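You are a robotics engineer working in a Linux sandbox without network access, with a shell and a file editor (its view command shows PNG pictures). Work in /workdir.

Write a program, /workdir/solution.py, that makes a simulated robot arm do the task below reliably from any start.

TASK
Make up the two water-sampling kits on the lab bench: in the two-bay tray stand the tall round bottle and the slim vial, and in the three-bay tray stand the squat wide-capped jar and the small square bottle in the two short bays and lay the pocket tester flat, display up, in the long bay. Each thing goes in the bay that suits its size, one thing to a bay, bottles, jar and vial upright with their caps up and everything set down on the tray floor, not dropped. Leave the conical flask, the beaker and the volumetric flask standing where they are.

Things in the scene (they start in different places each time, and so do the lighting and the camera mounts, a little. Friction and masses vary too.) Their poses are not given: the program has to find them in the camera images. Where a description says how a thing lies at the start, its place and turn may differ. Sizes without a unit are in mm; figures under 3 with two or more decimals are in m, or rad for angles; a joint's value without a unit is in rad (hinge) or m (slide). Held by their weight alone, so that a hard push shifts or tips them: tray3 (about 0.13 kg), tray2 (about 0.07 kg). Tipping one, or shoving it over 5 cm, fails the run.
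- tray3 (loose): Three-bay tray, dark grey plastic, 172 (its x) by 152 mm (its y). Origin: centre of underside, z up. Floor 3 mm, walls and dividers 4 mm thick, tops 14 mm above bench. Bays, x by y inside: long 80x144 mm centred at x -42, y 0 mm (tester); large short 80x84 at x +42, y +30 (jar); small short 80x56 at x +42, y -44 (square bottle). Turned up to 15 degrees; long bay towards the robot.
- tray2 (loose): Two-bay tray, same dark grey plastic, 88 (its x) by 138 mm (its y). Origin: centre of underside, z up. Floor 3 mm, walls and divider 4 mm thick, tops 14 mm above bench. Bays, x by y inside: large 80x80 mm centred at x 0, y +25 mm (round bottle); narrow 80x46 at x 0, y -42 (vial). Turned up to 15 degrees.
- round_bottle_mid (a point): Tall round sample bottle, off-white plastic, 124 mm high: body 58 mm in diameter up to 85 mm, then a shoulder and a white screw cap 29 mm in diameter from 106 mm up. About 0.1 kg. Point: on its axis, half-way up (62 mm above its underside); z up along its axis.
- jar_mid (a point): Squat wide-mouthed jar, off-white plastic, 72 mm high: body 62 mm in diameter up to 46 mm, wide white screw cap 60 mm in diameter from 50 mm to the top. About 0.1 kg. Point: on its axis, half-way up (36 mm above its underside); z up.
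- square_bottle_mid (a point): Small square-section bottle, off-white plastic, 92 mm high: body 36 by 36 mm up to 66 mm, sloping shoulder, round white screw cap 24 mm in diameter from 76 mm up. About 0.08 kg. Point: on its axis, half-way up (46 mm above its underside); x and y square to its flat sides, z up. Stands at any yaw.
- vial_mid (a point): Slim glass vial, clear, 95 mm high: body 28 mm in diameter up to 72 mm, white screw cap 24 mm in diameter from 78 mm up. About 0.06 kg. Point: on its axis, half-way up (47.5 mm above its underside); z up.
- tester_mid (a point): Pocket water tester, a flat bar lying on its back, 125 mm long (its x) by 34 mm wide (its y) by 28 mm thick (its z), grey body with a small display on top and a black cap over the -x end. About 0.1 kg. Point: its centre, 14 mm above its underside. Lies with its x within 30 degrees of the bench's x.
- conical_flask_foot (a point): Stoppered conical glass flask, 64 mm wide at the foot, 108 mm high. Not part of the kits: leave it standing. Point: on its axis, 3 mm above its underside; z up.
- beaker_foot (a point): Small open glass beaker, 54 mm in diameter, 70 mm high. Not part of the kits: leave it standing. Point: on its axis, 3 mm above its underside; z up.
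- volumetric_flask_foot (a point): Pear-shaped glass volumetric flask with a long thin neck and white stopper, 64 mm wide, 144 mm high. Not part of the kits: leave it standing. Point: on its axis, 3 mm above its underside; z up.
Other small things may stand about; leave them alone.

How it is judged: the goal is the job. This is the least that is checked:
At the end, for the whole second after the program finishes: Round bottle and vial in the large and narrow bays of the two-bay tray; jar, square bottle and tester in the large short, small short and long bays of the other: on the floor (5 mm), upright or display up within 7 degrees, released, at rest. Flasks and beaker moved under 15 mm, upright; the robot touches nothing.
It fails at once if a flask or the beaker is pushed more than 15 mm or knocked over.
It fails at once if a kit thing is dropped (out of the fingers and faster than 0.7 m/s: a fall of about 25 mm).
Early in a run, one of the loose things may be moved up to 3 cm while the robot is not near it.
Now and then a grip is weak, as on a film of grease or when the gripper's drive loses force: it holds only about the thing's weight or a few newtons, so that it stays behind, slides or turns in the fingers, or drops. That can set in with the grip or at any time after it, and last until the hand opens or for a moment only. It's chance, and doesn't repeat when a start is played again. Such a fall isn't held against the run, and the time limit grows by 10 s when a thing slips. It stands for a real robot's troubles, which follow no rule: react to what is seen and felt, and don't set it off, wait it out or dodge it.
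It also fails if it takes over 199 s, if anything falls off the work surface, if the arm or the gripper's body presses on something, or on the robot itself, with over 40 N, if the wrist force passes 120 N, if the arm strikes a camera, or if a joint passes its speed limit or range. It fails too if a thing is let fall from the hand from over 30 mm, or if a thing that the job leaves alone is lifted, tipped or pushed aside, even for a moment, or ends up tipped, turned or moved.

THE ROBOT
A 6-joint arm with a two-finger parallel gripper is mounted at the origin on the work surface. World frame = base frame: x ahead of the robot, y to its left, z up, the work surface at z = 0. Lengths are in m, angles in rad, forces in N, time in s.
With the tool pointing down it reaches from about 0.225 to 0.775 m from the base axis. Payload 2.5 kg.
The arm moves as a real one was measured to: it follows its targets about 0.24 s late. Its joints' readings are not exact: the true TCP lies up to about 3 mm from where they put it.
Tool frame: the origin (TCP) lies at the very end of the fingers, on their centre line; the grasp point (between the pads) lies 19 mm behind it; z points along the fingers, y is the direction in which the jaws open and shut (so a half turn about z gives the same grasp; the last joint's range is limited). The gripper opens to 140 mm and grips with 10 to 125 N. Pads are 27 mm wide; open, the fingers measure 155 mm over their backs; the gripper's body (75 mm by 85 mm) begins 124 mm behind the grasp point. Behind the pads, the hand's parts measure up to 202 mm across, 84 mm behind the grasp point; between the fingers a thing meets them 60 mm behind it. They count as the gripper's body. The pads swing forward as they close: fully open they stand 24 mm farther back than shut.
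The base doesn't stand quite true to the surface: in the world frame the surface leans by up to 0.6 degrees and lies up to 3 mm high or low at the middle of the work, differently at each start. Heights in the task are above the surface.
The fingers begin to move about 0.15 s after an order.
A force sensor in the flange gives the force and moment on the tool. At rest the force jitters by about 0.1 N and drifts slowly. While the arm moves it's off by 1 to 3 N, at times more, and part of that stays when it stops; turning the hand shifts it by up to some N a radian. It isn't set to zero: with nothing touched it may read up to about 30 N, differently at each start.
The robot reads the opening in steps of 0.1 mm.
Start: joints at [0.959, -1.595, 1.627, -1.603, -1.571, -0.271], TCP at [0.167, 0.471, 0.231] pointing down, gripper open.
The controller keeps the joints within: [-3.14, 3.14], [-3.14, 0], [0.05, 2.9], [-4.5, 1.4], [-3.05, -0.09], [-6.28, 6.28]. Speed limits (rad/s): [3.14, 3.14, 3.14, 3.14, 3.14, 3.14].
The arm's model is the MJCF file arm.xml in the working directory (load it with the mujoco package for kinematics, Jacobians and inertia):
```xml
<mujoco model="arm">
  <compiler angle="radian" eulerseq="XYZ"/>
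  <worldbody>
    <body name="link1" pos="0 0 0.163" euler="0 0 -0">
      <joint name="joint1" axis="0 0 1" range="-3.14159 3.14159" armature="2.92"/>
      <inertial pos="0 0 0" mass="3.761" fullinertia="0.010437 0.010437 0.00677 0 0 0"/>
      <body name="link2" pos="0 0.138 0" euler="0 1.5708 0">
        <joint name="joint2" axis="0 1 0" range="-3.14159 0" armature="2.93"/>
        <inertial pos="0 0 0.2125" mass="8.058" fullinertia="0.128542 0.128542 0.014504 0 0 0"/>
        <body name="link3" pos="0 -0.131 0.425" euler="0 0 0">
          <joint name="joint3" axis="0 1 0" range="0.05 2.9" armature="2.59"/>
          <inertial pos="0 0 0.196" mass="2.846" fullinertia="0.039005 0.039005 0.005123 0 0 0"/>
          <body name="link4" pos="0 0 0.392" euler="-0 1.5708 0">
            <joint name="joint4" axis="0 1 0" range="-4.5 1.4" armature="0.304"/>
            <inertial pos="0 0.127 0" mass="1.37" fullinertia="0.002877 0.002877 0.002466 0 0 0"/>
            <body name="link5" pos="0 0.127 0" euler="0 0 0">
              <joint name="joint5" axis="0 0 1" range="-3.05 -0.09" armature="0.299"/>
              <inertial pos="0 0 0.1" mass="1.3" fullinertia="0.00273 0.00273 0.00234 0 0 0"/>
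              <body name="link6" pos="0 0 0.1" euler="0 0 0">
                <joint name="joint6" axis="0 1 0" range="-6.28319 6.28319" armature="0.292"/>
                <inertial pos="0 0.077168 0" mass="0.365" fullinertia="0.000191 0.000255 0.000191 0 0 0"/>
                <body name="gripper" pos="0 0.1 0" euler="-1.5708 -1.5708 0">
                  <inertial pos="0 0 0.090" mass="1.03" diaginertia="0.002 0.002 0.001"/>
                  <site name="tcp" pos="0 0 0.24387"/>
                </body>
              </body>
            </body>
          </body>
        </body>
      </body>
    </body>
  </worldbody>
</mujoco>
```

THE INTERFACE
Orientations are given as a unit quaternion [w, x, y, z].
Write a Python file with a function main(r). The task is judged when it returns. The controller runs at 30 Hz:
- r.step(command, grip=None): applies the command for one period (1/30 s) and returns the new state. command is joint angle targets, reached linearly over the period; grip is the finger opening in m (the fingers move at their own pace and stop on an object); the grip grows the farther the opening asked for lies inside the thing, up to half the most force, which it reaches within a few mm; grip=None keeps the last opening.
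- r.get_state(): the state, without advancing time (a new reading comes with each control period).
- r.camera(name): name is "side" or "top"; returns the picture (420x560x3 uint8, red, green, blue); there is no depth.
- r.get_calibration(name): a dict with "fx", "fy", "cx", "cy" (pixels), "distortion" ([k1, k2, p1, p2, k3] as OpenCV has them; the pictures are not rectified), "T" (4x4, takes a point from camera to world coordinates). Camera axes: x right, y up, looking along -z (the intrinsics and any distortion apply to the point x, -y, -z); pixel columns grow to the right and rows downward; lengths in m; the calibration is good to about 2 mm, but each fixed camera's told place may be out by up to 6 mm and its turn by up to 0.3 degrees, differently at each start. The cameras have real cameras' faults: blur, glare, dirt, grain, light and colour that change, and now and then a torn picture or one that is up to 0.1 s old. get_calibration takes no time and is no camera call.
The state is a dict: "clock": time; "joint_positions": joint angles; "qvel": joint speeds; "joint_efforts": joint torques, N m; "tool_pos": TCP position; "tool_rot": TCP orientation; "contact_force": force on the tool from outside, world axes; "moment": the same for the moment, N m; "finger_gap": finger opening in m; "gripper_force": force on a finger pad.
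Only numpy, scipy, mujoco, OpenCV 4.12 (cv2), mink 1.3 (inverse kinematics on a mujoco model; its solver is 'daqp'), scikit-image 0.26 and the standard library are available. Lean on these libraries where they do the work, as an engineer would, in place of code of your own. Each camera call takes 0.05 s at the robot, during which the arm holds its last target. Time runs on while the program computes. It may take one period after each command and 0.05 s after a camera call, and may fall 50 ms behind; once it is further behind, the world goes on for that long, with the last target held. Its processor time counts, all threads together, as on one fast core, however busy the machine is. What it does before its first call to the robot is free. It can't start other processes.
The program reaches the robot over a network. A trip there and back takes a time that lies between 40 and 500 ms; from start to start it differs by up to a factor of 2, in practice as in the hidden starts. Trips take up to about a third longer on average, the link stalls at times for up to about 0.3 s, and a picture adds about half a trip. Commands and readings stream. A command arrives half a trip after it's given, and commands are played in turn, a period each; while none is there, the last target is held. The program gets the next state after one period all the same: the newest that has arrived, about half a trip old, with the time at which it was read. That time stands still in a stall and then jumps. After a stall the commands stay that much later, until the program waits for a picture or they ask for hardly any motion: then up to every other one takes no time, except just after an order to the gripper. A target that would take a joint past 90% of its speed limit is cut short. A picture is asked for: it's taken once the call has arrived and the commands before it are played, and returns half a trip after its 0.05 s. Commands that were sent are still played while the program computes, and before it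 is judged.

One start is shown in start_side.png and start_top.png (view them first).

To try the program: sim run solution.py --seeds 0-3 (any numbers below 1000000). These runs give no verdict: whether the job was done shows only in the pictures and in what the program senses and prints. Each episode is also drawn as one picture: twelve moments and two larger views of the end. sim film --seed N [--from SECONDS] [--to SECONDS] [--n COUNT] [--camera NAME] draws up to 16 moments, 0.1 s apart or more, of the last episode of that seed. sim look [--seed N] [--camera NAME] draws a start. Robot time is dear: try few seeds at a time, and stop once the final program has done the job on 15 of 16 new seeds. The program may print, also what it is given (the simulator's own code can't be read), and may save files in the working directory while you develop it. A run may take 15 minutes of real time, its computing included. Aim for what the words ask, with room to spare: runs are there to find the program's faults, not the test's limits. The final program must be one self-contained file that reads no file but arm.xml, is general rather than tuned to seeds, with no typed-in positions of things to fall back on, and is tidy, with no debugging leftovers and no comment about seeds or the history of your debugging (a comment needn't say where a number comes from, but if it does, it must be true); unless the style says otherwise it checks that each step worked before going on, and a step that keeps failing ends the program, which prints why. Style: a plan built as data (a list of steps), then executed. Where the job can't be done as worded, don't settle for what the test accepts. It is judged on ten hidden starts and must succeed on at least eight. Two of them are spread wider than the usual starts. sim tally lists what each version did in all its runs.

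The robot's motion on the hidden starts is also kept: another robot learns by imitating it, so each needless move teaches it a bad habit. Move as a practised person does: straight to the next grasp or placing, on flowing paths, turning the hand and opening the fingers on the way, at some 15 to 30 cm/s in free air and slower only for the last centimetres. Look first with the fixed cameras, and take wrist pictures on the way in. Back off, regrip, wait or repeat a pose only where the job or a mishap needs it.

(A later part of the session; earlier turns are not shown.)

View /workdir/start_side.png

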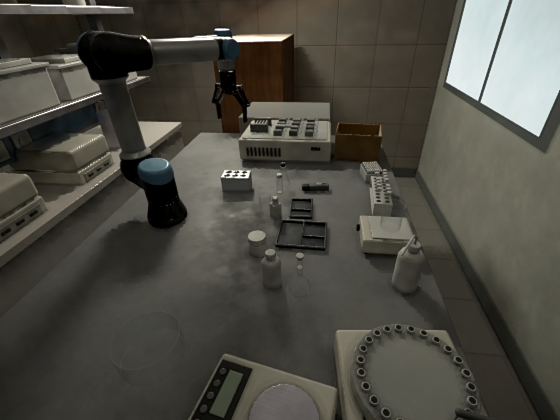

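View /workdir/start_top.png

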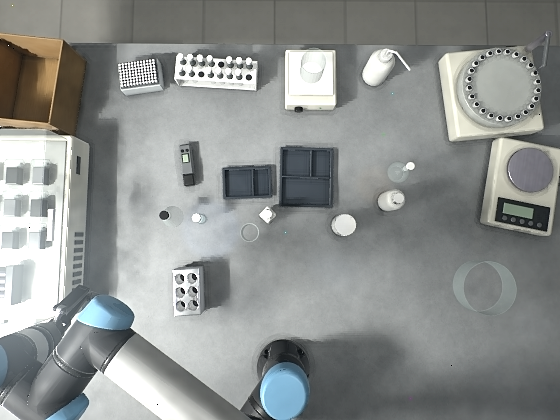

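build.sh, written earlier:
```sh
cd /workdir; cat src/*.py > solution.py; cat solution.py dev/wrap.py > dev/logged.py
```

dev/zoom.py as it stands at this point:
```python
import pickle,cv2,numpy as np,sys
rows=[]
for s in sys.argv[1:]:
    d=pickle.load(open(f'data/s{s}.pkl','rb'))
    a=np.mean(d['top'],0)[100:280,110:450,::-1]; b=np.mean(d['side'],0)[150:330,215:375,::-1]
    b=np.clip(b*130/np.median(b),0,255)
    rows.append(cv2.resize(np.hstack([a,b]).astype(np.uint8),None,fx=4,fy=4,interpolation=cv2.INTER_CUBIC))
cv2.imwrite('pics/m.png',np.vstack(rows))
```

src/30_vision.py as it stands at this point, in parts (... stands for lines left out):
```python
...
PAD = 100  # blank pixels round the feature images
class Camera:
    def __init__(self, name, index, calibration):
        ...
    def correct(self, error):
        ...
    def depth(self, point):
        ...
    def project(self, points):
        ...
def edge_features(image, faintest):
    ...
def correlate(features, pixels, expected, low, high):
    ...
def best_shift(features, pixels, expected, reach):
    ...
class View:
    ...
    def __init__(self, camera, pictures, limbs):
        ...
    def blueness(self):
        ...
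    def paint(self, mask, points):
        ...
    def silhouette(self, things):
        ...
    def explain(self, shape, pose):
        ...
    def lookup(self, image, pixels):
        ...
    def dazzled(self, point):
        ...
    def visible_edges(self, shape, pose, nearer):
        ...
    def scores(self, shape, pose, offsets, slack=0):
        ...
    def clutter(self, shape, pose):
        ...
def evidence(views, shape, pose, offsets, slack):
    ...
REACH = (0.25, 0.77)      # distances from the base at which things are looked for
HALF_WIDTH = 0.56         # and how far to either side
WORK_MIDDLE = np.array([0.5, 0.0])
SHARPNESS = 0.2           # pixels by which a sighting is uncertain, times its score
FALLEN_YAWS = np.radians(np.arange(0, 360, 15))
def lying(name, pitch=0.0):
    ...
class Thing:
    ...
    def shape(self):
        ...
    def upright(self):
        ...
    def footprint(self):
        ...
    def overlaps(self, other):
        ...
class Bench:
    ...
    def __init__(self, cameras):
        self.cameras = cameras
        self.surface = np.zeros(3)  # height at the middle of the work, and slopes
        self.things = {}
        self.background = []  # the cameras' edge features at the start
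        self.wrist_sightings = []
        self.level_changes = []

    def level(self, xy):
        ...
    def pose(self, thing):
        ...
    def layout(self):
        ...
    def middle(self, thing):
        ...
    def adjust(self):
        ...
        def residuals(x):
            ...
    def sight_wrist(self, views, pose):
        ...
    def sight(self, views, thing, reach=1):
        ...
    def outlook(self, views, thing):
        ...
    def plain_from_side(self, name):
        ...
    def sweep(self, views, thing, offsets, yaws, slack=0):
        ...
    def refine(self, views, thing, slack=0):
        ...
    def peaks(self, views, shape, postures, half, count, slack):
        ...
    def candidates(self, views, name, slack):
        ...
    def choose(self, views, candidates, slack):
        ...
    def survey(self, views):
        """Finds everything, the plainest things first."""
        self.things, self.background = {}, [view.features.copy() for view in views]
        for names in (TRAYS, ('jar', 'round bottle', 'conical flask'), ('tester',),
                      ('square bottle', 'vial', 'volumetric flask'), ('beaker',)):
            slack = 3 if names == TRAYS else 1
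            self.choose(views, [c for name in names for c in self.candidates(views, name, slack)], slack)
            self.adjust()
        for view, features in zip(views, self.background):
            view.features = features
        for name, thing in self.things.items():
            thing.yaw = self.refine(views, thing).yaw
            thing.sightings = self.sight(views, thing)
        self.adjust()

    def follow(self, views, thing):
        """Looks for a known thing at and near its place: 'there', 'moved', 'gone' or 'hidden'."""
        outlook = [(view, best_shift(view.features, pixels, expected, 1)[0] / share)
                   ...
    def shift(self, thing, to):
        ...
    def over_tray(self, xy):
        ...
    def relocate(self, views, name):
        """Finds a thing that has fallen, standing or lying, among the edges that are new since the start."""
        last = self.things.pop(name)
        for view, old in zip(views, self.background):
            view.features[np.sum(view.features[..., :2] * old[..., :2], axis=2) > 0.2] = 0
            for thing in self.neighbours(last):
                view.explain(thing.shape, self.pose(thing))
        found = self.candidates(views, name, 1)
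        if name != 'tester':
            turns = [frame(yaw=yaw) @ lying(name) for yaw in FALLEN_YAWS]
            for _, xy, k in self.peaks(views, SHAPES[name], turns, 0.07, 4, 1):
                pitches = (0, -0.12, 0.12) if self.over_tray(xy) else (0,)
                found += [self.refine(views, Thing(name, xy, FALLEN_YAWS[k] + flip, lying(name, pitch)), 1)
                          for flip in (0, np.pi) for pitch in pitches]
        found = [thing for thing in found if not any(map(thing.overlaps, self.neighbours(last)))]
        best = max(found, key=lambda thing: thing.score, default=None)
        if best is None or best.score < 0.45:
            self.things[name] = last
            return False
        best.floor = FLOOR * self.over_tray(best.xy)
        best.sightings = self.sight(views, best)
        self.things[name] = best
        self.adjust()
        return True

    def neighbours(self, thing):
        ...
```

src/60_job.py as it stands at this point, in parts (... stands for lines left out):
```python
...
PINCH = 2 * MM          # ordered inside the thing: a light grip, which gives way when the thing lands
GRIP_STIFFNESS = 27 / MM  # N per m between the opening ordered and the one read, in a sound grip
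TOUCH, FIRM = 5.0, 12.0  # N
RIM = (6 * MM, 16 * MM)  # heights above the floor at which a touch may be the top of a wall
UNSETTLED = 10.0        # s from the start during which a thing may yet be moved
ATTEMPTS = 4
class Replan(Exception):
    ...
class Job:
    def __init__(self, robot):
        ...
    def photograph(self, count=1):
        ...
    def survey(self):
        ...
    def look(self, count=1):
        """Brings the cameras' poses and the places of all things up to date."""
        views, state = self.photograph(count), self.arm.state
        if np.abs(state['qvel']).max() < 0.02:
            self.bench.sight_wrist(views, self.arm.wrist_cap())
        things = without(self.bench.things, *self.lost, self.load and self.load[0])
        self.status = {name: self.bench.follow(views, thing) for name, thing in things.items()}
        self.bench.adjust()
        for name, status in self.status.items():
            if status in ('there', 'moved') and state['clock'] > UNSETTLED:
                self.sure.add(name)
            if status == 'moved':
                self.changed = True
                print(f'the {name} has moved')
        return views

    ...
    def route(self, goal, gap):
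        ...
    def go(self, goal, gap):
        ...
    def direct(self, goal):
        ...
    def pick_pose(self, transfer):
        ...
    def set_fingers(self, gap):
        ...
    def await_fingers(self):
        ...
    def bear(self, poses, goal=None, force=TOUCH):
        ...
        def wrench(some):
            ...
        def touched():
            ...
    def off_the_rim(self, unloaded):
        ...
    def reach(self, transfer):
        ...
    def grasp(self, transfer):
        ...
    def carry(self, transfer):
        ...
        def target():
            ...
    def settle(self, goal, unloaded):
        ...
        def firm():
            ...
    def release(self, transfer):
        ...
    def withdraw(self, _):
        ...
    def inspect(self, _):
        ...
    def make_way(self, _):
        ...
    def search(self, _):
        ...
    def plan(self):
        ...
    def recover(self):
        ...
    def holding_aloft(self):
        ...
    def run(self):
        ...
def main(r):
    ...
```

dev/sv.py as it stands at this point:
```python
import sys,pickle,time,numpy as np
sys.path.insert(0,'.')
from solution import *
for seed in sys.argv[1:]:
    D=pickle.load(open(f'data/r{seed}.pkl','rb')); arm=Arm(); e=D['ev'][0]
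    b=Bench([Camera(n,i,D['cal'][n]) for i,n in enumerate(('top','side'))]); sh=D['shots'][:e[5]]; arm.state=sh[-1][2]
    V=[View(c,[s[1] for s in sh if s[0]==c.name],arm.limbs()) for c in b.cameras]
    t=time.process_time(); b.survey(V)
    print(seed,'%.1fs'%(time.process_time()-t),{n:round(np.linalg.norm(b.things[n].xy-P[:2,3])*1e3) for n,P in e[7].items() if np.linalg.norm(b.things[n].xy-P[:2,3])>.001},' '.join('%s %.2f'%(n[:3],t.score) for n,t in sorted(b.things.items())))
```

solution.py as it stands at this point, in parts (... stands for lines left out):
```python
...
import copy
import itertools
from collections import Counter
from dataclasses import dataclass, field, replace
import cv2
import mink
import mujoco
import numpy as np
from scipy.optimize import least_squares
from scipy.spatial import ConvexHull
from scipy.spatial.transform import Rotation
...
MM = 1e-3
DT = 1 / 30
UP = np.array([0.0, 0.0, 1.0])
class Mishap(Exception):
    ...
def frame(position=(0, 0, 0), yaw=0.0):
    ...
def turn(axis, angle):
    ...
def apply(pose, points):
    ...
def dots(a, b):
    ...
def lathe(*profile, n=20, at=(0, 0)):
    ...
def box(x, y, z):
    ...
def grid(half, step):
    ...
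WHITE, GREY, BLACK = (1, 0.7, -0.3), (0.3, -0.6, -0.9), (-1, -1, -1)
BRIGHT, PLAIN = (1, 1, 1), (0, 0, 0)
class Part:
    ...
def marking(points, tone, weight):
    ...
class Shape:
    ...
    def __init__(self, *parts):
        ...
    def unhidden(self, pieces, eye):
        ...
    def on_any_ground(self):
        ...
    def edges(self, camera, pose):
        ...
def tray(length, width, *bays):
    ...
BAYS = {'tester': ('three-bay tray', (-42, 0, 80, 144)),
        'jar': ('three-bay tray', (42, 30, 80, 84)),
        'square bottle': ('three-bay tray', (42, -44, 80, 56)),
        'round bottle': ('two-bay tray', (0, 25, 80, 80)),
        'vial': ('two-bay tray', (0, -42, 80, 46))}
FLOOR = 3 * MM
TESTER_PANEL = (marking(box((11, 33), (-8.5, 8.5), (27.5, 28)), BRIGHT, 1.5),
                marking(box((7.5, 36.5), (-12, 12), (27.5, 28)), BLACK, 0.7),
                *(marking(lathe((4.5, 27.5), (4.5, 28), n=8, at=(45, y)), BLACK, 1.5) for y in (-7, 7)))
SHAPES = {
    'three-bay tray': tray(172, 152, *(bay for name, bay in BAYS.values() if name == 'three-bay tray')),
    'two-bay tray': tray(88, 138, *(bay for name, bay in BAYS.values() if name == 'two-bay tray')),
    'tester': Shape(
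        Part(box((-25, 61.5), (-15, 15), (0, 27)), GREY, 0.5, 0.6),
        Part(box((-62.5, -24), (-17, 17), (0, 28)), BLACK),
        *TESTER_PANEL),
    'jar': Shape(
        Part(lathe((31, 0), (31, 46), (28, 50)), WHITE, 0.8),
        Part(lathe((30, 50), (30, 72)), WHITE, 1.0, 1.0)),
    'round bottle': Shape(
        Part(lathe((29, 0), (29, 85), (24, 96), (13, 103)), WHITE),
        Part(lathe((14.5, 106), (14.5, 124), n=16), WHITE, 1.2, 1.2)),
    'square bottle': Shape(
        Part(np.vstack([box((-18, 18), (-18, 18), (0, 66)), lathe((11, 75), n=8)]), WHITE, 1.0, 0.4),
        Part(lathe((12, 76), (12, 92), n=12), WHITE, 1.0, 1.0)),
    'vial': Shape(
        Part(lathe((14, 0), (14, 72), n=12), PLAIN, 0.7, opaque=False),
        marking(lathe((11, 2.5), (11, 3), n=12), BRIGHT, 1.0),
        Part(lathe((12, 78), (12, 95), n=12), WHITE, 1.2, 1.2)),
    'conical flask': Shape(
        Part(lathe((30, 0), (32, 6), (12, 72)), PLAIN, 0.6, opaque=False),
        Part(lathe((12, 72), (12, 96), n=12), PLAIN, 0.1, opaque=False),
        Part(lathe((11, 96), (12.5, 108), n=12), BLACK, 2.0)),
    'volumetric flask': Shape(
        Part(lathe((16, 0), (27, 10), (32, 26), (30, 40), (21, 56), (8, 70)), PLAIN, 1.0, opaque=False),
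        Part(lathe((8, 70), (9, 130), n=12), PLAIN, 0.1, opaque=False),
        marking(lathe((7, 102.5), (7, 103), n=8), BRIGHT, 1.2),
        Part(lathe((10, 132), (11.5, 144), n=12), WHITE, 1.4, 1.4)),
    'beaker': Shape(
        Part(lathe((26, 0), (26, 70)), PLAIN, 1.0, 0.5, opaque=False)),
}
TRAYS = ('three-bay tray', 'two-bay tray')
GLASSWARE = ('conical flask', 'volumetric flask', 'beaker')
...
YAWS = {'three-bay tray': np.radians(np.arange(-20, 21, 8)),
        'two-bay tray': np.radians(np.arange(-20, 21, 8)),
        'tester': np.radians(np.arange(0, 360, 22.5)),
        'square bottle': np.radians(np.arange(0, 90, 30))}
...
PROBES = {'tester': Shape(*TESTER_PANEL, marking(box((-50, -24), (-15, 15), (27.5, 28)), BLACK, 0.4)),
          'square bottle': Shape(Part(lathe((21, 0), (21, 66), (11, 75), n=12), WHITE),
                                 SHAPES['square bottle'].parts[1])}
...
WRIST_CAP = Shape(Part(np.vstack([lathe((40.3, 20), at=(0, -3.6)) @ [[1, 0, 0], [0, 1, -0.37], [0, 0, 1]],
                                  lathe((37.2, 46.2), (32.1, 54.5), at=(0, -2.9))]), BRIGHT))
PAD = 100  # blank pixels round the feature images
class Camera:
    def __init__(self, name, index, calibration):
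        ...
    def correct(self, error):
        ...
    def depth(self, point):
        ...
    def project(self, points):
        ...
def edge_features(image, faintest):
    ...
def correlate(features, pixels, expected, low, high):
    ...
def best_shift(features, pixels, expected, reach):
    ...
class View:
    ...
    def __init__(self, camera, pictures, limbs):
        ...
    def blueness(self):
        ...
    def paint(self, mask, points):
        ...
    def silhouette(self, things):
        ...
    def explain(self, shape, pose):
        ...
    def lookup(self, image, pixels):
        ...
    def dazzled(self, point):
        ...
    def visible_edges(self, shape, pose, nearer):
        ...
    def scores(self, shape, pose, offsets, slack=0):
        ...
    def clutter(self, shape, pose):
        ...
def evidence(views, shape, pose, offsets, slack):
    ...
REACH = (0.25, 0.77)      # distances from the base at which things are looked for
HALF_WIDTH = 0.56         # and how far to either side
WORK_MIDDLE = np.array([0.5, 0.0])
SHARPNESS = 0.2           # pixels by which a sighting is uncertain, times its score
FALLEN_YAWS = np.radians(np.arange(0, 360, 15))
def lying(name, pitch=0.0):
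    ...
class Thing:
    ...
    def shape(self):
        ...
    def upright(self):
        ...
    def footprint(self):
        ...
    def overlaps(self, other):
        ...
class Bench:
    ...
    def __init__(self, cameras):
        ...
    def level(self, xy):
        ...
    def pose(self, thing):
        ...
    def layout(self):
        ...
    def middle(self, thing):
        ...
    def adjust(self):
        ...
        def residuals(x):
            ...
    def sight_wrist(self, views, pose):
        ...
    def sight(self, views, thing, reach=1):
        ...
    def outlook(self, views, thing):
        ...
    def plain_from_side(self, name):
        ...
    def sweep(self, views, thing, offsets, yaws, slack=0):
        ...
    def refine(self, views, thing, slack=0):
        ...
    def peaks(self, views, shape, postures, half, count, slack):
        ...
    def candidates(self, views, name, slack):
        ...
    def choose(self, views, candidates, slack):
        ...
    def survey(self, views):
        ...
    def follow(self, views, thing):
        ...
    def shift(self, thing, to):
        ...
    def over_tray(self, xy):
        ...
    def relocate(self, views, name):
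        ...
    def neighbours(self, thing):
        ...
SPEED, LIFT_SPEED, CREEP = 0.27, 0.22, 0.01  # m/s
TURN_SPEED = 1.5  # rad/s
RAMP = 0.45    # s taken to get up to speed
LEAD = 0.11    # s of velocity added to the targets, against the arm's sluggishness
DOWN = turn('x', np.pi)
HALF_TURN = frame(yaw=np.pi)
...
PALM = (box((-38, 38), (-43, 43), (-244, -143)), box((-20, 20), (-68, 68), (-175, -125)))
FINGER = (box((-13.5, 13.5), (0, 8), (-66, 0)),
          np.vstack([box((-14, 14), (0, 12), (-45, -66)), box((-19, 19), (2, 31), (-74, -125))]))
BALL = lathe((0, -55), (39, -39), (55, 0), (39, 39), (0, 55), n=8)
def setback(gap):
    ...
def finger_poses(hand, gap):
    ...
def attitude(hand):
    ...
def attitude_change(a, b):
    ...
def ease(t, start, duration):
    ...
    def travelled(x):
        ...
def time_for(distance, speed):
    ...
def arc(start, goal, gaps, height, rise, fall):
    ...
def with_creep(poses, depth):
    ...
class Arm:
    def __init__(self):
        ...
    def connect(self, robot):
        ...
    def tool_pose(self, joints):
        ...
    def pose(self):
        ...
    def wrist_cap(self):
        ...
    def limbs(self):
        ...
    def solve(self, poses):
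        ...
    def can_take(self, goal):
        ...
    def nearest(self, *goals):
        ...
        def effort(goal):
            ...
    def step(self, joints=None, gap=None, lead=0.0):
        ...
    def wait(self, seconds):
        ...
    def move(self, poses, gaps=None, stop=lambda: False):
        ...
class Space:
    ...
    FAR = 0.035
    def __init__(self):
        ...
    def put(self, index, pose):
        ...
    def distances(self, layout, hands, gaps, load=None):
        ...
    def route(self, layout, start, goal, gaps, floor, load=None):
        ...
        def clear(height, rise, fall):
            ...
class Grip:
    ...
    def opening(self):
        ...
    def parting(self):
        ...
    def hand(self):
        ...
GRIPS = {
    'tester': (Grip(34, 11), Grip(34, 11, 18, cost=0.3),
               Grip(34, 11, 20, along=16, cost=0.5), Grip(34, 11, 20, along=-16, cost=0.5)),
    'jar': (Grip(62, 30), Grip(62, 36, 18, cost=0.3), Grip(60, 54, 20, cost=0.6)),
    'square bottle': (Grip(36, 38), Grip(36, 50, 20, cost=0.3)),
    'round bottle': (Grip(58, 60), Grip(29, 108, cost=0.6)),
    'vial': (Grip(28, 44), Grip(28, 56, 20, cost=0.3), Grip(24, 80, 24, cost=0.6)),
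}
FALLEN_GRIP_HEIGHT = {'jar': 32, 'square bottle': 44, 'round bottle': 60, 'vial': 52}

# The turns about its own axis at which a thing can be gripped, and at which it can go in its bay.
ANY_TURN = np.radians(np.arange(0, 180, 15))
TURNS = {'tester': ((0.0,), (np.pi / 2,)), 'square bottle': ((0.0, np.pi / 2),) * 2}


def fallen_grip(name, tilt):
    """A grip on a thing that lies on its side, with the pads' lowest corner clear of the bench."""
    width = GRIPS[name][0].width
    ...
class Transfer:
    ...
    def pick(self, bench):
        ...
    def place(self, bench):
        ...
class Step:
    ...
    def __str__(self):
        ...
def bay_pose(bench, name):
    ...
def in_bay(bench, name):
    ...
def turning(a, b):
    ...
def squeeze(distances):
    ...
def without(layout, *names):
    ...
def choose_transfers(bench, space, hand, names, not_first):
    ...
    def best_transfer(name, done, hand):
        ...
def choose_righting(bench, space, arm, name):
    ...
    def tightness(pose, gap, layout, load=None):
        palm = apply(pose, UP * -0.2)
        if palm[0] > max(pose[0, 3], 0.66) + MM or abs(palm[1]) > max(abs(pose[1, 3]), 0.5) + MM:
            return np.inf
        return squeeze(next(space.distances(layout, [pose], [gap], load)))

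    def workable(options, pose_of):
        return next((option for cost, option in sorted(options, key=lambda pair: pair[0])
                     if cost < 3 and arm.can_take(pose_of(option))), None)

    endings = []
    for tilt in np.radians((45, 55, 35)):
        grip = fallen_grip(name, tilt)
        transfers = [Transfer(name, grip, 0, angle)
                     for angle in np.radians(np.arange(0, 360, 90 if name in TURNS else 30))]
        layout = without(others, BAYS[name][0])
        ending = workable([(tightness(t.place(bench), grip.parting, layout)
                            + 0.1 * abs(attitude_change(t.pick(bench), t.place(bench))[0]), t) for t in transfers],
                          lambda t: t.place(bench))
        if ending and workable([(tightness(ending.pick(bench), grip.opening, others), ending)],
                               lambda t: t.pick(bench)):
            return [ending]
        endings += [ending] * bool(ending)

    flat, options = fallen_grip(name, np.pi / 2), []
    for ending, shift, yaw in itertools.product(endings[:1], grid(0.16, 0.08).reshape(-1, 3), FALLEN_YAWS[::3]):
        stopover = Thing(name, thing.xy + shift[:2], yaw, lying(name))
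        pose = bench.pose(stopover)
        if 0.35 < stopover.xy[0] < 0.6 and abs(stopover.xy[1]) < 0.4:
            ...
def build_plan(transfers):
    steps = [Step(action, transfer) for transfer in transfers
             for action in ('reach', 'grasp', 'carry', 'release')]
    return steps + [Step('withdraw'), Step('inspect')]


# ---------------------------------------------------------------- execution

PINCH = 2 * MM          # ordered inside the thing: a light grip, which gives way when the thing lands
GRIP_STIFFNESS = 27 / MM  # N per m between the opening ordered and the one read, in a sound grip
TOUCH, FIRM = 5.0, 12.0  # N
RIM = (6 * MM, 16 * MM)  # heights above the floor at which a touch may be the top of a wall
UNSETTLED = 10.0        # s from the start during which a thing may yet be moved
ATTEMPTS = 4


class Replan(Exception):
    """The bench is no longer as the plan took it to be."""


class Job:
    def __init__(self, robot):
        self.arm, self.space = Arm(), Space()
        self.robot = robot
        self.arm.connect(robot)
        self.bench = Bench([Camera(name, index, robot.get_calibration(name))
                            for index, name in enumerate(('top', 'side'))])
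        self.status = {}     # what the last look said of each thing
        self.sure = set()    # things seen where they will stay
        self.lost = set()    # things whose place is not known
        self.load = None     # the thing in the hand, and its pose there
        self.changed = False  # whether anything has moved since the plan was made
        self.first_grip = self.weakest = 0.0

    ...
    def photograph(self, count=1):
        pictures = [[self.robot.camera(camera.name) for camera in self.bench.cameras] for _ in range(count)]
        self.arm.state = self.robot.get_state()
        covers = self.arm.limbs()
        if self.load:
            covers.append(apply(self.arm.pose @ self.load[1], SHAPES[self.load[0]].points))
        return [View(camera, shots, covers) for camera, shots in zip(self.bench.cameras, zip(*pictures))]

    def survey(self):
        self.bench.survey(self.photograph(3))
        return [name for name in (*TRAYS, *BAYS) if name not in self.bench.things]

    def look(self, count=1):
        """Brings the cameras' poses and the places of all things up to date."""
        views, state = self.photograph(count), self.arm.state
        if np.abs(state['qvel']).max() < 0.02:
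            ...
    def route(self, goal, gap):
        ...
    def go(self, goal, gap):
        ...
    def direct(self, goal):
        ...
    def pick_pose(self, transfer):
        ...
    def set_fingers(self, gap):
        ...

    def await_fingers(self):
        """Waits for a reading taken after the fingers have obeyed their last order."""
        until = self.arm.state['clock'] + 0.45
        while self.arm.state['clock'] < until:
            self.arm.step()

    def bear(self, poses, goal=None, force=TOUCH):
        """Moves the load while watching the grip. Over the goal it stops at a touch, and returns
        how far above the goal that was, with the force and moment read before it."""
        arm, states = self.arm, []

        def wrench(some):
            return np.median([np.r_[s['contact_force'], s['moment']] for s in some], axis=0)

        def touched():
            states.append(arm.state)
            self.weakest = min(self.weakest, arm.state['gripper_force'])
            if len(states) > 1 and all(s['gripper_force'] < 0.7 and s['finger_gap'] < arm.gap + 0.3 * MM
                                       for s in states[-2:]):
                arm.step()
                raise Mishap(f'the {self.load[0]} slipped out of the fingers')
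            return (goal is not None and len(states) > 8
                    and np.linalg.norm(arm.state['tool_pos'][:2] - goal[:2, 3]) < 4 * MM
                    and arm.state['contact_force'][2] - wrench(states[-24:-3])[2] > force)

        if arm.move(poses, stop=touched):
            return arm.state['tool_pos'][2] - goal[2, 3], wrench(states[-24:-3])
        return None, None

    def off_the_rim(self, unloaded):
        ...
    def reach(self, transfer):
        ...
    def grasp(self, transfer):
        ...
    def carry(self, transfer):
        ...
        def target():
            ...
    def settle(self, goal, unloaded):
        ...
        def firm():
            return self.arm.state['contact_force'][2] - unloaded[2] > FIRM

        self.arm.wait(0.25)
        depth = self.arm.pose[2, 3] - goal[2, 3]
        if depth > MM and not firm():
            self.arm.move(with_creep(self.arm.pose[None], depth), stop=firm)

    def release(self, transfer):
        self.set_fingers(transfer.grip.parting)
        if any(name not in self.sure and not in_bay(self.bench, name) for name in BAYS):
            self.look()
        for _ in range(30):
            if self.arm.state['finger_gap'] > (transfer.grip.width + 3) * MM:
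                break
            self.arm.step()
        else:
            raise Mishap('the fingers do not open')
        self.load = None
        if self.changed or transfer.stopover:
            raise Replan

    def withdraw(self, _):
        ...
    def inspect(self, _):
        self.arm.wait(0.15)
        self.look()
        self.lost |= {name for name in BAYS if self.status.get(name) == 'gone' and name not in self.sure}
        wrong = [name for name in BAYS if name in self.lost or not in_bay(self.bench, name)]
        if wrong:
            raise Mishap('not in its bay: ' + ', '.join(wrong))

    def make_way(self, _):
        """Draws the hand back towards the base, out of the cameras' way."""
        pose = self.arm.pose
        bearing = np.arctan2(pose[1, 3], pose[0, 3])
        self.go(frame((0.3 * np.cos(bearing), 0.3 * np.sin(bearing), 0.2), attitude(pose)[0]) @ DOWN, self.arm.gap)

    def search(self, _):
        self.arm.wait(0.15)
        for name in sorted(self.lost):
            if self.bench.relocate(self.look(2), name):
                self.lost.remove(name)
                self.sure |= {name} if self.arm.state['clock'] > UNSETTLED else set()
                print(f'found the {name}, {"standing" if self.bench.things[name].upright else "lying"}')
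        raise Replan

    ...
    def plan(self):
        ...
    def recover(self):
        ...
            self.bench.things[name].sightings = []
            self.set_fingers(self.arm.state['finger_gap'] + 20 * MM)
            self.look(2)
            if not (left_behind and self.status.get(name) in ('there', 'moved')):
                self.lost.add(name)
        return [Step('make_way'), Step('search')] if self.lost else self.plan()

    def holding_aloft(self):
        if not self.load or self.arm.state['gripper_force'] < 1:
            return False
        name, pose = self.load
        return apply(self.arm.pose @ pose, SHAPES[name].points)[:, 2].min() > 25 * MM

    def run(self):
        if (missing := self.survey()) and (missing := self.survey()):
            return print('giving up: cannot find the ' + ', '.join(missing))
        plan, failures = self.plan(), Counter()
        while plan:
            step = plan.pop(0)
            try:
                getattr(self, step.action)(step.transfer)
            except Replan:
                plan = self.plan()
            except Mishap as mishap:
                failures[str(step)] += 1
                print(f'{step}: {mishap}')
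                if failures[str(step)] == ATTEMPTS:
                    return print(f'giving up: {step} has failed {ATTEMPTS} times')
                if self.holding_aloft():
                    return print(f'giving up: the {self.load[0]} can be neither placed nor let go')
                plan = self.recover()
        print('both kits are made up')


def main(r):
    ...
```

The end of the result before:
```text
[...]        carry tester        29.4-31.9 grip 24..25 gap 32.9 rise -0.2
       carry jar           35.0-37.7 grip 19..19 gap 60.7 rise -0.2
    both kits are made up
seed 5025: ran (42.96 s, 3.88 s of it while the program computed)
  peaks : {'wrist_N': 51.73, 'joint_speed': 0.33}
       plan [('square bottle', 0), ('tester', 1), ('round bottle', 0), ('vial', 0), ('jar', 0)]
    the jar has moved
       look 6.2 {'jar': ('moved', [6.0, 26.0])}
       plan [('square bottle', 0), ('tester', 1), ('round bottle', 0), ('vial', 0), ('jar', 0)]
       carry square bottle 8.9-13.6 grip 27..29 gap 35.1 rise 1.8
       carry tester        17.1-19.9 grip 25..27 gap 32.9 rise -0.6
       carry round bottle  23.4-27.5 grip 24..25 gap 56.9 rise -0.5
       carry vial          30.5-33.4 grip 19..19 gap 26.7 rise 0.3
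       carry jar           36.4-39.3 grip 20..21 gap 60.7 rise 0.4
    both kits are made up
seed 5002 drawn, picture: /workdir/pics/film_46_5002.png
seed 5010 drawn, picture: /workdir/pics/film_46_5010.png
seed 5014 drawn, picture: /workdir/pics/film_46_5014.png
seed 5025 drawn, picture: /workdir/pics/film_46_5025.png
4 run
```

```bash
cd /workdir && export OMP_NUM_THREADS=1; cat > dev/ends.py <<'P'
import sys,glob,cv2,numpy as np,os
rows=[]
for s in sys.argv[1:]:
    f=max(glob.glob(f'pics/film_*_{s}.png'),key=os.path.getmtime); im=cv2.imread(f)
    t=cv2.resize(im[730:960,150:470],None,fx=1.9,fy=1.9,interpolation=cv2.INTER_CUBIC); d=cv2.resize(im[850:1020,860:1040],(463,437),interpolation=cv2.INTER_CUBIC)
    r=np.hstack([t,d]); r=np.clip(r*(235/np.percentile(r,99)),0,255).astype(np.uint8); cv2.putText(r,s,(5,22),0,.8,(255,0,255),2); rows.append(r)
if len(rows)%2: rows.append(rows[-1]*0)
cv2.imwrite('pics/m.png',np.vstack([np.hstack(rows[i:i+2]) for i in range(0,len(rows),2)]))
P
python dev/ends.py 5002 5010 5014 5025; python - <<'P'
import pickle,numpy as np
D=pickle.load(open('data/r5025.pkl','rb'))
F=np.array([l[2]['contact_force'] for l in D['log']]); T=[l[2]['clock'] for l in D['log']]
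n=np.linalg.norm(F-F[0],axis=1)
print([(round(T[i],2),round(n[i])) for i in range(len(n)) if n[i]>20 and n[i]==n[max(0,i-10):i+10].max()])
P
```

View /workdir/pics/m.png

```text
[(13.93, 50), (20.17, 53), (27.78, 36), (33.67, 36), (39.61, 41)]
```

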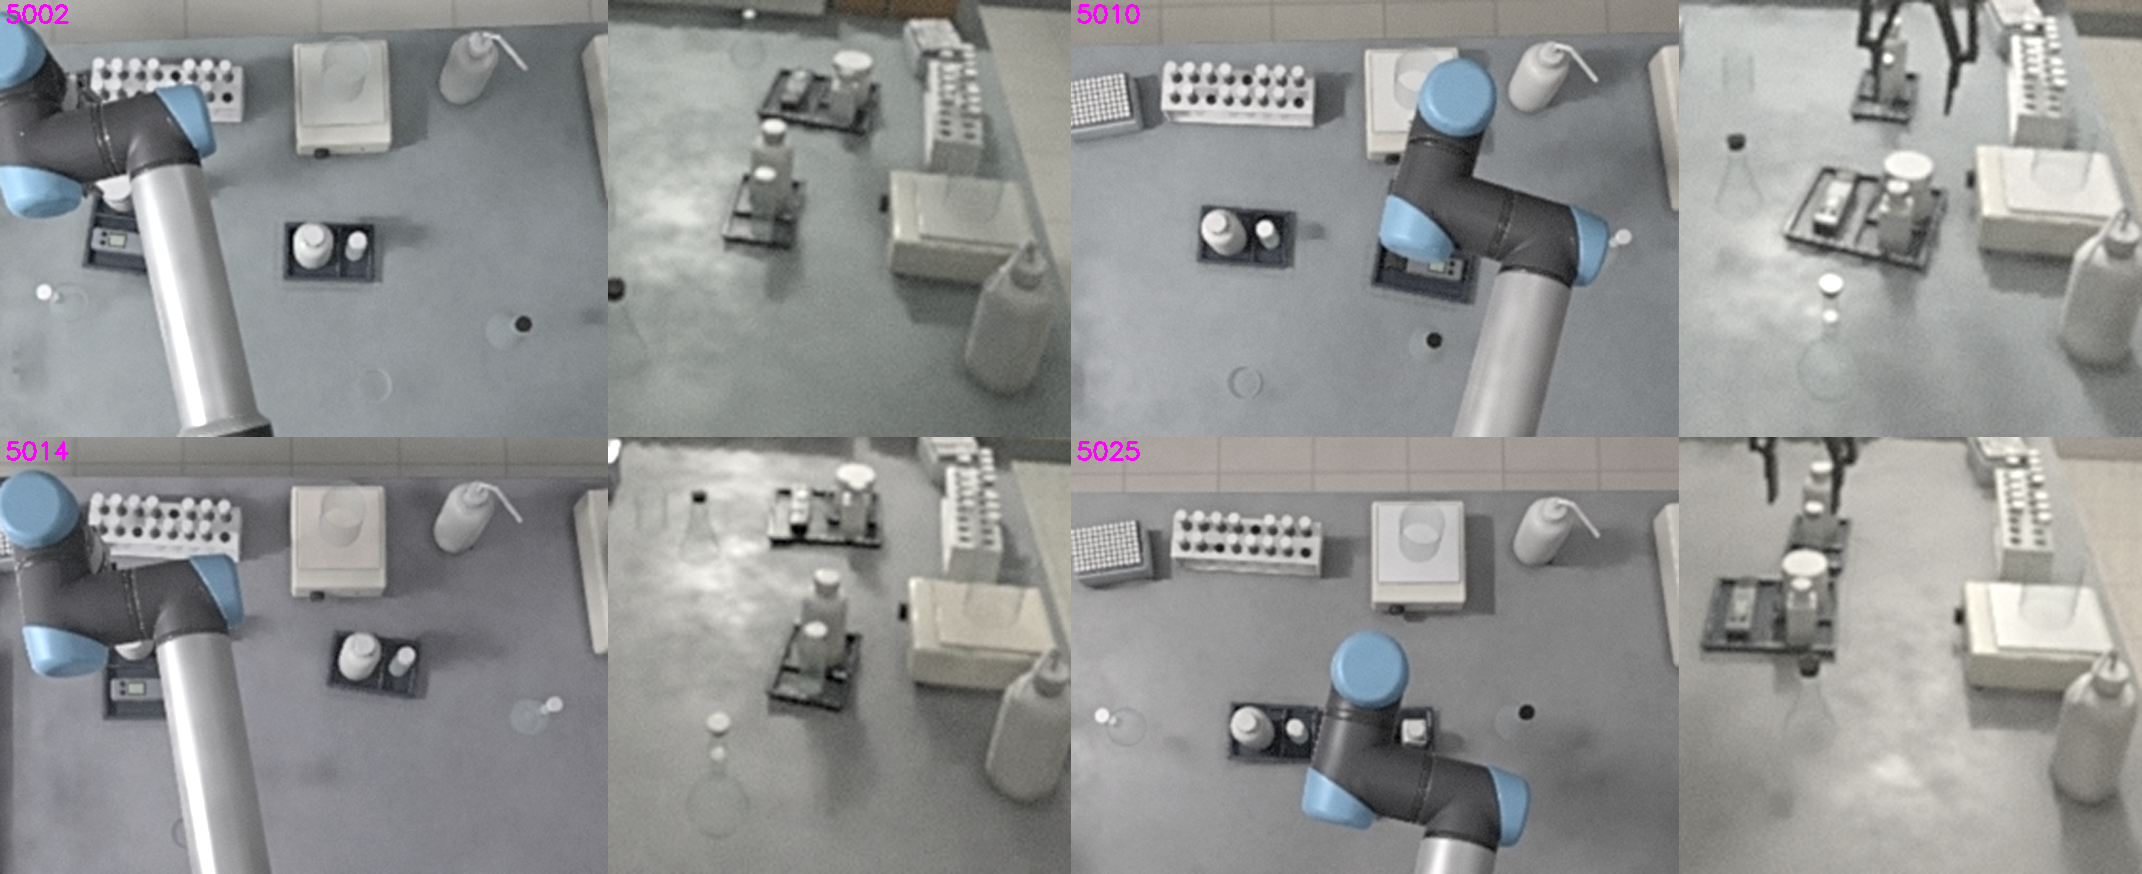

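```bash
cd /workdir && export OMP_NUM_THREADS=1; python - <<'P'
import pickle,numpy as np
from solution import *
arm=Arm()
for s,a,b in ((5025,13.2,14.1),(5025,19.4,20.3)):
    D=pickle.load(open(f'data/r{s}.pkl','rb'))
    for q,g,st in D['log']:
        if a<st['clock']<b: print('%.2f cmd %.1f z %.1f fz %.1f'%(st['clock'],arm.tool_pose(q)[2,3]*1e3,st['tool_pos'][2]*1e3,st['contact_force'][2]),g and round(g*1e3))
    print()
P
```

```text
13.23 cmd 41.1 z 45.5 fz -6.4 None
13.27 cmd 40.8 z 44.8 fz -6.0 None
13.30 cmd 40.4 z 44.3 fz -5.5 None
13.33 cmd 40.1 z 43.9 fz -6.2 None
13.37 cmd 39.8 z 43.5 fz -6.5 None
13.40 cmd 39.4 z 43.2 fz -6.6 None
13.43 cmd 39.1 z 42.9 fz -6.3 None
13.47 cmd 38.8 z 42.5 fz -6.1 None
13.50 cmd 38.4 z 42.2 fz -6.1 None
13.53 cmd 38.1 z 42.0 fz 4.7 None
13.57 cmd 39.2 z 42.0 fz 8.7 None
13.60 cmd 39.2 z 41.9 fz 13.7 37
13.60 cmd 39.2 z 41.9 fz 13.7 40
13.60 cmd 39.2 z 41.9 fz 13.7 43
13.60 cmd 39.2 z 41.9 fz 13.7 46
13.60 cmd 39.2 z 41.9 fz 13.7 49
13.60 cmd 39.2 z 41.9 fz 13.7 52
13.80 cmd 39.2 z 41.5 fz 32.3 None
13.83 cmd 39.2 z 41.5 fz 36.5 None
13.87 cmd 39.2 z 41.5 fz 36.6 None
13.90 cmd 39.2 z 41.4 fz 40.5 None
13.93 cmd 39.2 z 41.4 fz 41.7 None
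13.97 cmd 39.2 z 41.4 fz 39.5 None
14.00 cmd 39.2 z 41.4 fz 37.2 None
14.03 cmd 39.2 z 41.4 fz 35.3 None
14.07 cmd 39.2 z 41.3 fz -1.9 None

19.43 cmd 12.3 z 16.1 fz -7.0 None
19.47 cmd 12.0 z 15.8 fz -7.2 None
19.50 cmd 11.7 z 15.4 fz -7.1 None
19.53 cmd 11.3 z 15.1 fz -7.2 None
19.57 cmd 11.0 z 14.7 fz -7.1 None
19.60 cmd 10.7 z 14.4 fz -7.1 None
19.63 cmd 10.3 z 14.1 fz -7.3 None
19.67 cmd 10.0 z 13.8 fz -7.2 None
19.70 cmd 9.7 z 13.4 fz -7.1 None
19.73 cmd 9.3 z 13.1 fz -7.2 None
19.77 cmd 9.0 z 12.8 fz -7.2 None
19.80 cmd 8.7 z 12.5 fz -6.4 None
19.83 cmd 8.3 z 12.3 fz 7.7 None
19.87 cmd 9.4 z 12.2 fz 13.1 None
19.90 cmd 9.4 z 12.1 fz 19.2 35
19.93 cmd 9.4 z 12.1 fz 25.3 38
19.97 cmd 9.4 z 12.0 fz 31.3 41
20.00 cmd 9.4 z 12.0 fz 37.7 44
20.03 cmd 9.4 z 11.9 fz 40.3 47
20.07 cmd 9.4 z 11.9 fz 42.5 50
20.10 cmd 9.4 z 11.8 fz 44.3 None
20.13 cmd 9.4 z 11.8 fz 44.2 None
20.17 cmd 9.4 z 11.8 fz 45.1 None
20.20 cmd 9.4 z 11.5 fz -6.0 None
20.23 cmd 9.4 z 10.5 fz -7.0 None
```

```bash
cd /workdir && export OMP_NUM_THREADS=1; python - <<'P'
def sub(f,a,b):
    t=open(f).read(); assert t.count(a)==1,(f,a,t.count(a)); open(f,'w').write(t.replace(a,b))
j='src/60_job.py'
sub(j,'''PINCH = 2 * MM          # ordered inside the thing: a light grip, which gives way when the thing lands
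GRIP_STIFFNESS = 27 / MM  # N per m between the opening ordered and the one read, in a sound grip
TOUCH, FIRM = 5.0, 12.0  # N
RIM = (6 * MM, 16 * MM)  # heights above the floor at which a touch may be the top of a wall
UNSETTLED = 10.0        # s from the start during which a thing may yet be moved
ATTEMPTS = 4
''','''PINCH = 2 * MM            # ordered inside the thing: a light grip, which gives way when the thing lands
GRIP_STIFFNESS = 27 / MM  # N per m between the opening ordered and the one read, in a sound grip
TOUCH, FIRM = 5.0, 12.0   # N
OVERRUN = 2 * MM          # how far the targets have crept on by the time a touch is felt
RIM = (6 * MM, 16 * MM)   # heights above the floor at which a touch may be the top of a wall
UNSETTLED = 10.0          # s from the start during which a thing may yet be moved
ATTEMPTS = 4
''')
sub(j,'''    def release(self, transfer):
        self.set_fingers''','''    def release(self, transfer):
        """Takes the pressure off the thing while the fingers open."""
        self.arm.target = self.arm.solve([frame(UP * OVERRUN) @ self.arm.pose])[0]
        self.set_fingers''')
sub(j,"def bear(self, poses, goal=None, force=TOUCH):","def bear(self, poses, goal=None):")
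sub(j,"wrench(states[-24:-3])[2] > force)","wrench(states[-24:-3])[2] > TOUCH)")
sub(j,'''        self.status = {}     # what the last look said of each thing
        self.sure = set()    # things seen where they will stay
        self.lost = set()    # things whose place is not known
        self.load = None     # the thing in the hand, and its pose there
        self.changed = False  # whether anything has moved since the plan was made
        self.first_grip = self.weakest = 0.0
''','''        self.status = {}      # what the last look said of each thing
        self.sure = set()     # things seen where they will stay
        self.lost = set()     # things whose place is not known
        self.load = None      # the thing in the hand, and its pose there
        self.changed = False  # whether anything has moved since the plan was made
        self.first_grip = self.weakest = 0.0  # the force on the load when it was taken, and the least since
''')
sub(j,'''    def survey(self):
''','''    def survey(self):
        """Finds the things on the bench, and returns those needed for the job that it did not find."""
''')
sub(j,'''        self.arm.wait(0.15)
        self.look()
        self.lost |=''','''        """Checks in the pictures that each thing stands in its bay."""
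        self.arm.wait(0.15)
        self.look()
        self.lost |=''')
sub(j,'''    def search(self, _):
''','''    def search(self, _):
        """Looks all over the bench for the things that are lost."""
''')
sub(j,'''    def holding_aloft(self):
''','''    def holding_aloft(self):
        """Whether opening the fingers now would drop something."""
''')
sub(j,'''        if (missing := self.survey()) and (missing := self.survey()):
''','''        missing = self.survey() and self.survey()
        if missing:
''')
p='src/50_plan.py'
sub(p,"""        if palm[0] > max(pose[0, 3], 0.66) + MM or abs(palm[1]) > max(abs(pose[1, 3]), 0.5) + MM:
""","""        if (np.abs(palm[:2]) > np.maximum(np.abs(pose[:2, 3]), OPEN_BENCH) + MM).any():
""")
sub(p,"if 0.35 < stopover.xy[0] < 0.6 and abs(stopover.xy[1]) < 0.4:","if (np.abs(stopover.xy - WORK_MIDDLE) < EASY_REACH).all():")
sub(p,"""'round bottle': 60, 'vial': 52}
""","""'round bottle': 60, 'vial': 52}
OPEN_BENCH = (0.66, 0.5)  # x and y beyond which a leaning hand could meet the lab's equipment
EASY_REACH = (0.13, 0.4)  # how far from the middle of the work a fallen thing may be laid down
""")
P
bash dev/build.sh; awk 'length>120' solution.py; python -m pyflakes solution.py 2>&1 | head; grep -n -i "seed\|debug\|todo" solution.py; python - <<'P'
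import ast,re
t=open('solution.py').read(); T=ast.parse(t)
names=set()
for n in ast.walk(T):
    if isinstance(n,(ast.FunctionDef,ast.ClassDef)): names.add(n.name)
    if isinstance(n,ast.Name) and isinstance(n.ctx,ast.Store): names.add(n.id)
    if isinstance(n,ast.Attribute) and isinstance(n.ctx,ast.Store): names.add(n.attr)
    if isinstance(n,ast.alias): names.add(n.asname or n.name)
    if isinstance(n,ast.arg): names.add(n.arg)
print([n for n in names if len(re.findall(r'\b'+n+r'\b',t))<2])
P
sed -n '/^class Job/,$p' solution.py | sed -n '95,215p'
```

```text
['__str__', 'main']
                                       for s in states[-2:]):
                arm.step()
                raise Mishap(f'the {self.load[0]} slipped out of the fingers')
            return (goal is not None and len(states) > 8
                    and np.linalg.norm(arm.state['tool_pos'][:2] - goal[:2, 3]) < 4 * MM
                    and arm.state['contact_force'][2] - wrench(states[-24:-3])[2] > TOUCH)

        if arm.move(poses, stop=touched):
            return arm.state['tool_pos'][2] - goal[2, 3], wrench(states[-24:-3])
        return None, None

    def off_the_rim(self, unloaded):
        """A step away from where the load is borne, as the wrist's force and moment tell it."""
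        self.arm.wait(0.25)
        state = self.arm.state
        (fx, fy, fz), (mx, my, _) = state['contact_force'] - unloaded[:3], state['moment'] - unloaded[3:]
        sensor = self.arm.wrist_cap()[:3, 3]
        lever = sensor[2] - self.bench.level(state['tool_pos'][:2]) - 14 * MM
        contact = sensor[:2] + np.array([lever * -fx - my, mx - lever * fy]) / max(fz, 1)
        away = (self.arm.pose @ self.load[1])[:2, 3] - contact
        return frame(np.append(6 * MM * away / np.linalg.norm(away), 0))

    # ---- the steps

    def reach(self, transfer):
        """Brings the open hand round the thing, with a look on the way if its place is in doubt."""
        arm, name, thing = self.arm, transfer.name, self.bench.things[transfer.name]
        goal = self.pick_pose(transfer)
        if name in self.sure:
            return self.go(goal, transfer.grip.opening)
        goal[2, 3] = max(apply(self.bench.pose(thing), thing.shape.points)[:, 2].max() + 0.025, 0.07)
        self.go(goal, transfer.grip.opening)
        arm.wait(0.15)
        self.look()
        if self.status[name] in ('gone', 'hidden'):
            self.lost.add(name)
            raise Mishap(f'the {name} cannot be seen where it was')
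        self.sure.add(name)
        if any(status == 'moved' and np.linalg.norm(self.bench.things[other].xy - goal[:2, 3]) < 0.2
               for other, status in self.status.items()):
            raise Replan
        arm.move(self.direct(self.pick_pose(transfer)))

    def grasp(self, transfer):
        """Closes the fingers, looking round meanwhile, and grips afresh if the hold feels weak."""
        arm, name, width = self.arm, transfer.name, transfer.grip.width * MM
        self.load = name, np.linalg.inv(arm.pose) @ self.bench.pose(self.bench.things[name])
        self.sure.discard(name)
        self.set_fingers(width - PINCH)
        self.look()
        if np.linalg.norm(arm.state['tool_pos'] - arm.pose[:3, 3]) > 8 * MM:
            raise Mishap(f'the hand has not got to the {name}')
        for _ in range(3):
            force, excess = arm.state['gripper_force'], arm.state['finger_gap'] - width
            sound = force > np.clip(GRIP_STIFFNESS * (excess + PINCH) * 0.65, 8, 30)
            if sound and excess < 3 * MM:
                self.first_grip = self.weakest = force
                return
            if sound or (force < 0.5 and excess < 0.3 * MM - PINCH):
                self.lost.add(name)
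                raise Mishap(f'the {name} is {"askew" if sound else "not"} between the fingers')
            print(f'the grip on the {name} is weak: gripping afresh')
            for gap in (max(transfer.grip.parting, arm.state['finger_gap'] + 6 * MM), width - PINCH):
                self.set_fingers(gap)
                self.await_fingers()
        raise Mishap(f'the fingers get no proper hold on the {name}')

    def carry(self, transfer):
        """Takes the thing to its place and lowers it until it is felt to stand."""
        arm, bench, name = self.arm, self.bench, transfer.name
        picked, source = transfer.pick(bench), bench.things[name]
        offset = frame(UP * (arm.pose[2, 3] - picked[2, 3]))
        flip = HALF_TURN if picked[:3, 1] @ arm.pose[:3, 1] < 0 else frame()

        def target():
            turns = transfer.place_turn + np.array([0, np.pi] if source.upright else [0])
            return arm.nearest(*(offset @ replace(transfer, place_turn=t).place(bench) @ flip for t in turns))

        if not transfer.stopover and BAYS[name][0] not in self.sure:
            self.bear(self.route(frame(UP * 0.04) @ target(), arm.gap)[0])
            arm.wait(0.15)
            self.look()
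        goal = target()
        approach, _ = self.route(frame(UP * 6 * MM) @ goal, arm.gap)
        rise, unloaded = self.bear(with_creep(approach, 14 * MM), goal)
        steady = self.weakest > 0.8 * self.first_grip
        if rise is not None and rise < RIM[0] and steady and source.upright:
            a, b = source.xy, goal[:2, 3]
            bench.level_changes.append((a, b, bench.level(b) - bench.level(a) + rise))
        elif rise is not None and RIM[0] < rise < RIM[1] and steady and not transfer.stopover:
            print(f'the {name} has met the rim of its bay: moving it over')
            goal = self.off_the_rim(unloaded) @ goal
            approach, _ = arc(arm.pose, frame(UP * rise) @ goal, (0, 0), goal[2, 3] + rise + 5 * MM, 1, 1)
            rise, _ = self.bear(with_creep(approach, rise + 6 * MM), goal)
        if rise is not None and rise > RIM[0]:
            self.settle(goal, unloaded)
        standing = arm.pose @ self.load[1]
        bench.things[name] = transfer.stopover or Thing(
            name, (goal @ self.load[1])[:2, 3], np.arctan2(standing[1, 0], standing[0, 0]), floor=FLOOR)

    def settle(self, goal, unloaded):
        """Goes on down with a thing that has slid or turned in the fingers, until it bears firmly."""
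        def firm():
            return self.arm.state['contact_force'][2] - unloaded[2] > FIRM

        self.arm.wait(0.25)
        depth = self.arm.pose[2, 3] - goal[2, 3]
        if depth > MM and not firm():
            self.arm.move(with_creep(self.arm.pose[None], depth), stop=firm)

    def release(self, transfer):
        """Takes the pressure off the thing while the fingers open."""
        self.arm.target = self.arm.solve([frame(UP * OVERRUN) @ self.arm.pose])[0]
        self.set_fingers(transfer.grip.parting)
        if any(name not in self.sure and not in_bay(self.bench, name) for name in BAYS):
            self.look()
        for _ in range(30):
            if self.arm.state['finger_gap'] > (transfer.grip.width + 3) * MM:
                break
            self.arm.step()
        else:
```

```bash
cd /workdir && export OMP_NUM_THREADS=1 OPENBLAS_NUM_THREADS=1; python - <<'P'
def sub(f,a,b):
    t=open(f).read(); assert t.count(a)==1,(f,a,t.count(a)); open(f,'w').write(t.replace(a,b))
v='src/30_vision.py'
sub(v,"self.background = []  # the cameras' edge features at the start","self.background = []  # the cameras' edge features at the start, less the kit things")
sub(v,"""            thing.sightings = self.sight(views, thing)
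        self.adjust()

    def follow""","""            thing.sightings = self.sight(views, thing)
        self.adjust()
        for view, name in itertools.product(views, self.things.keys() & BAYS):
            view.explain(SHAPES[name], self.pose(self.things[name]))

    def follow""")
sub(v,'''"""Finds a thing that has fallen, standing or lying, among the edges that are new since the start."""''','''"""Finds a lost thing, standing or lying, among the edges that nothing else accounts for."""''')
sub('src/60_job.py',"""                print(f'the {name} has moved')
        return views""","""                print(f'the {name} has moved')
        self.arm.state = self.robot.get_state()
        return views""")
P
bash dev/build.sh; cat > dev/rl.py <<'P'
import sys,pickle,time,numpy as np
sys.path.insert(0,'.')
from solution import *
for seed in sys.argv[1:]:
    D=pickle.load(open(f'data/r{seed}.pkl','rb')); arm=Arm(); e=D['ev'][0]
    b=Bench([Camera(n,i,D['cal'][n]) for i,n in enumerate(('top','side'))]); sh=D['shots'][:e[5]]; arm.state=sh[-1][2]
    mk=lambda a,z:[View(c,[s[1] for s in sh if s[0]==c.name][a:z],arm.limbs()) for c in b.cameras]
    b.survey(mk(0,3)); out=[]
    for n in BAYS:
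        old=b.things[n]; ok=b.relocate(mk(1,3),n); t=b.things[n]
        out.append('%s %s %.2f d%.0f%s y%.0f'%(n[:3],ok,t.score,np.linalg.norm(t.xy-old.xy)*1e3,'' if t.upright else ' LYING',np.degrees(t.yaw-old.yaw))); b.things[n]=old
    print(seed,' | '.join(out),flush=True)
P
python dev/rl.py 0 9 10 11 16 18 22 5002 5010 5025
```

```text
0 tes True 0.85 d0 y0 | jar True 1.78 d0 y0 | squ True 0.96 d0 y0 | rou True 0.91 d1 y0 | via True 1.07 d0 y0
9 tes True 1.01 d0 y0 | jar True 1.54 d0 y0 | squ True 0.76 d1 y-4 | rou True 1.32 d0 y0 | via True 0.89 d0 y0
10 tes True 0.78 d0 y0 | jar True 1.65 d0 y0 | squ True 0.87 d1 y0 | rou True 1.33 d0 y0 | via True 1.08 d0 y0
11 tes True 0.68 d0 y0 | jar True 1.54 d0 y0 | squ True 0.56 d6 y-30 | rou True 1.08 d1 y0 | via True 1.02 d0 y0
16 tes True 0.87 d0 y0 | jar True 1.13 d0 y0 | squ True 1.05 d0 y0 | rou True 0.53 d0 y0 | via True 1.12 d0 y0
18 tes True 0.53 d0 y0 | jar True 1.42 d0 y0 | squ True 0.66 d1 y-26 | rou True 0.70 d3 y0 | via True 0.87 d1 y0
22 tes True 0.77 d1 y-3 | jar True 1.37 d0 y0 | squ True 0.91 d0 y0 | rou True 1.33 d0 y0 | via True 1.34 d0 y0
5002 tes True 0.97 d0 y0 | jar True 1.81 d0 y0 | squ True 0.81 d3 y-11 | rou True 0.84 d0 y0 | via True 0.84 d0 y0
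5010 tes True 0.83 d0 y0 | jar True 1.58 d0 y0 | squ True 0.78 d0 y0 | rou True 1.49 d0 y0 | via True 1.58 d0 y0
5025 tes True 0.85 d0 y0 | jar True 1.63 d0 y0 | squ True 1.00 d0 y0 | rou True 1.22 d0 y0 | via True 1.10 d0 y0
```

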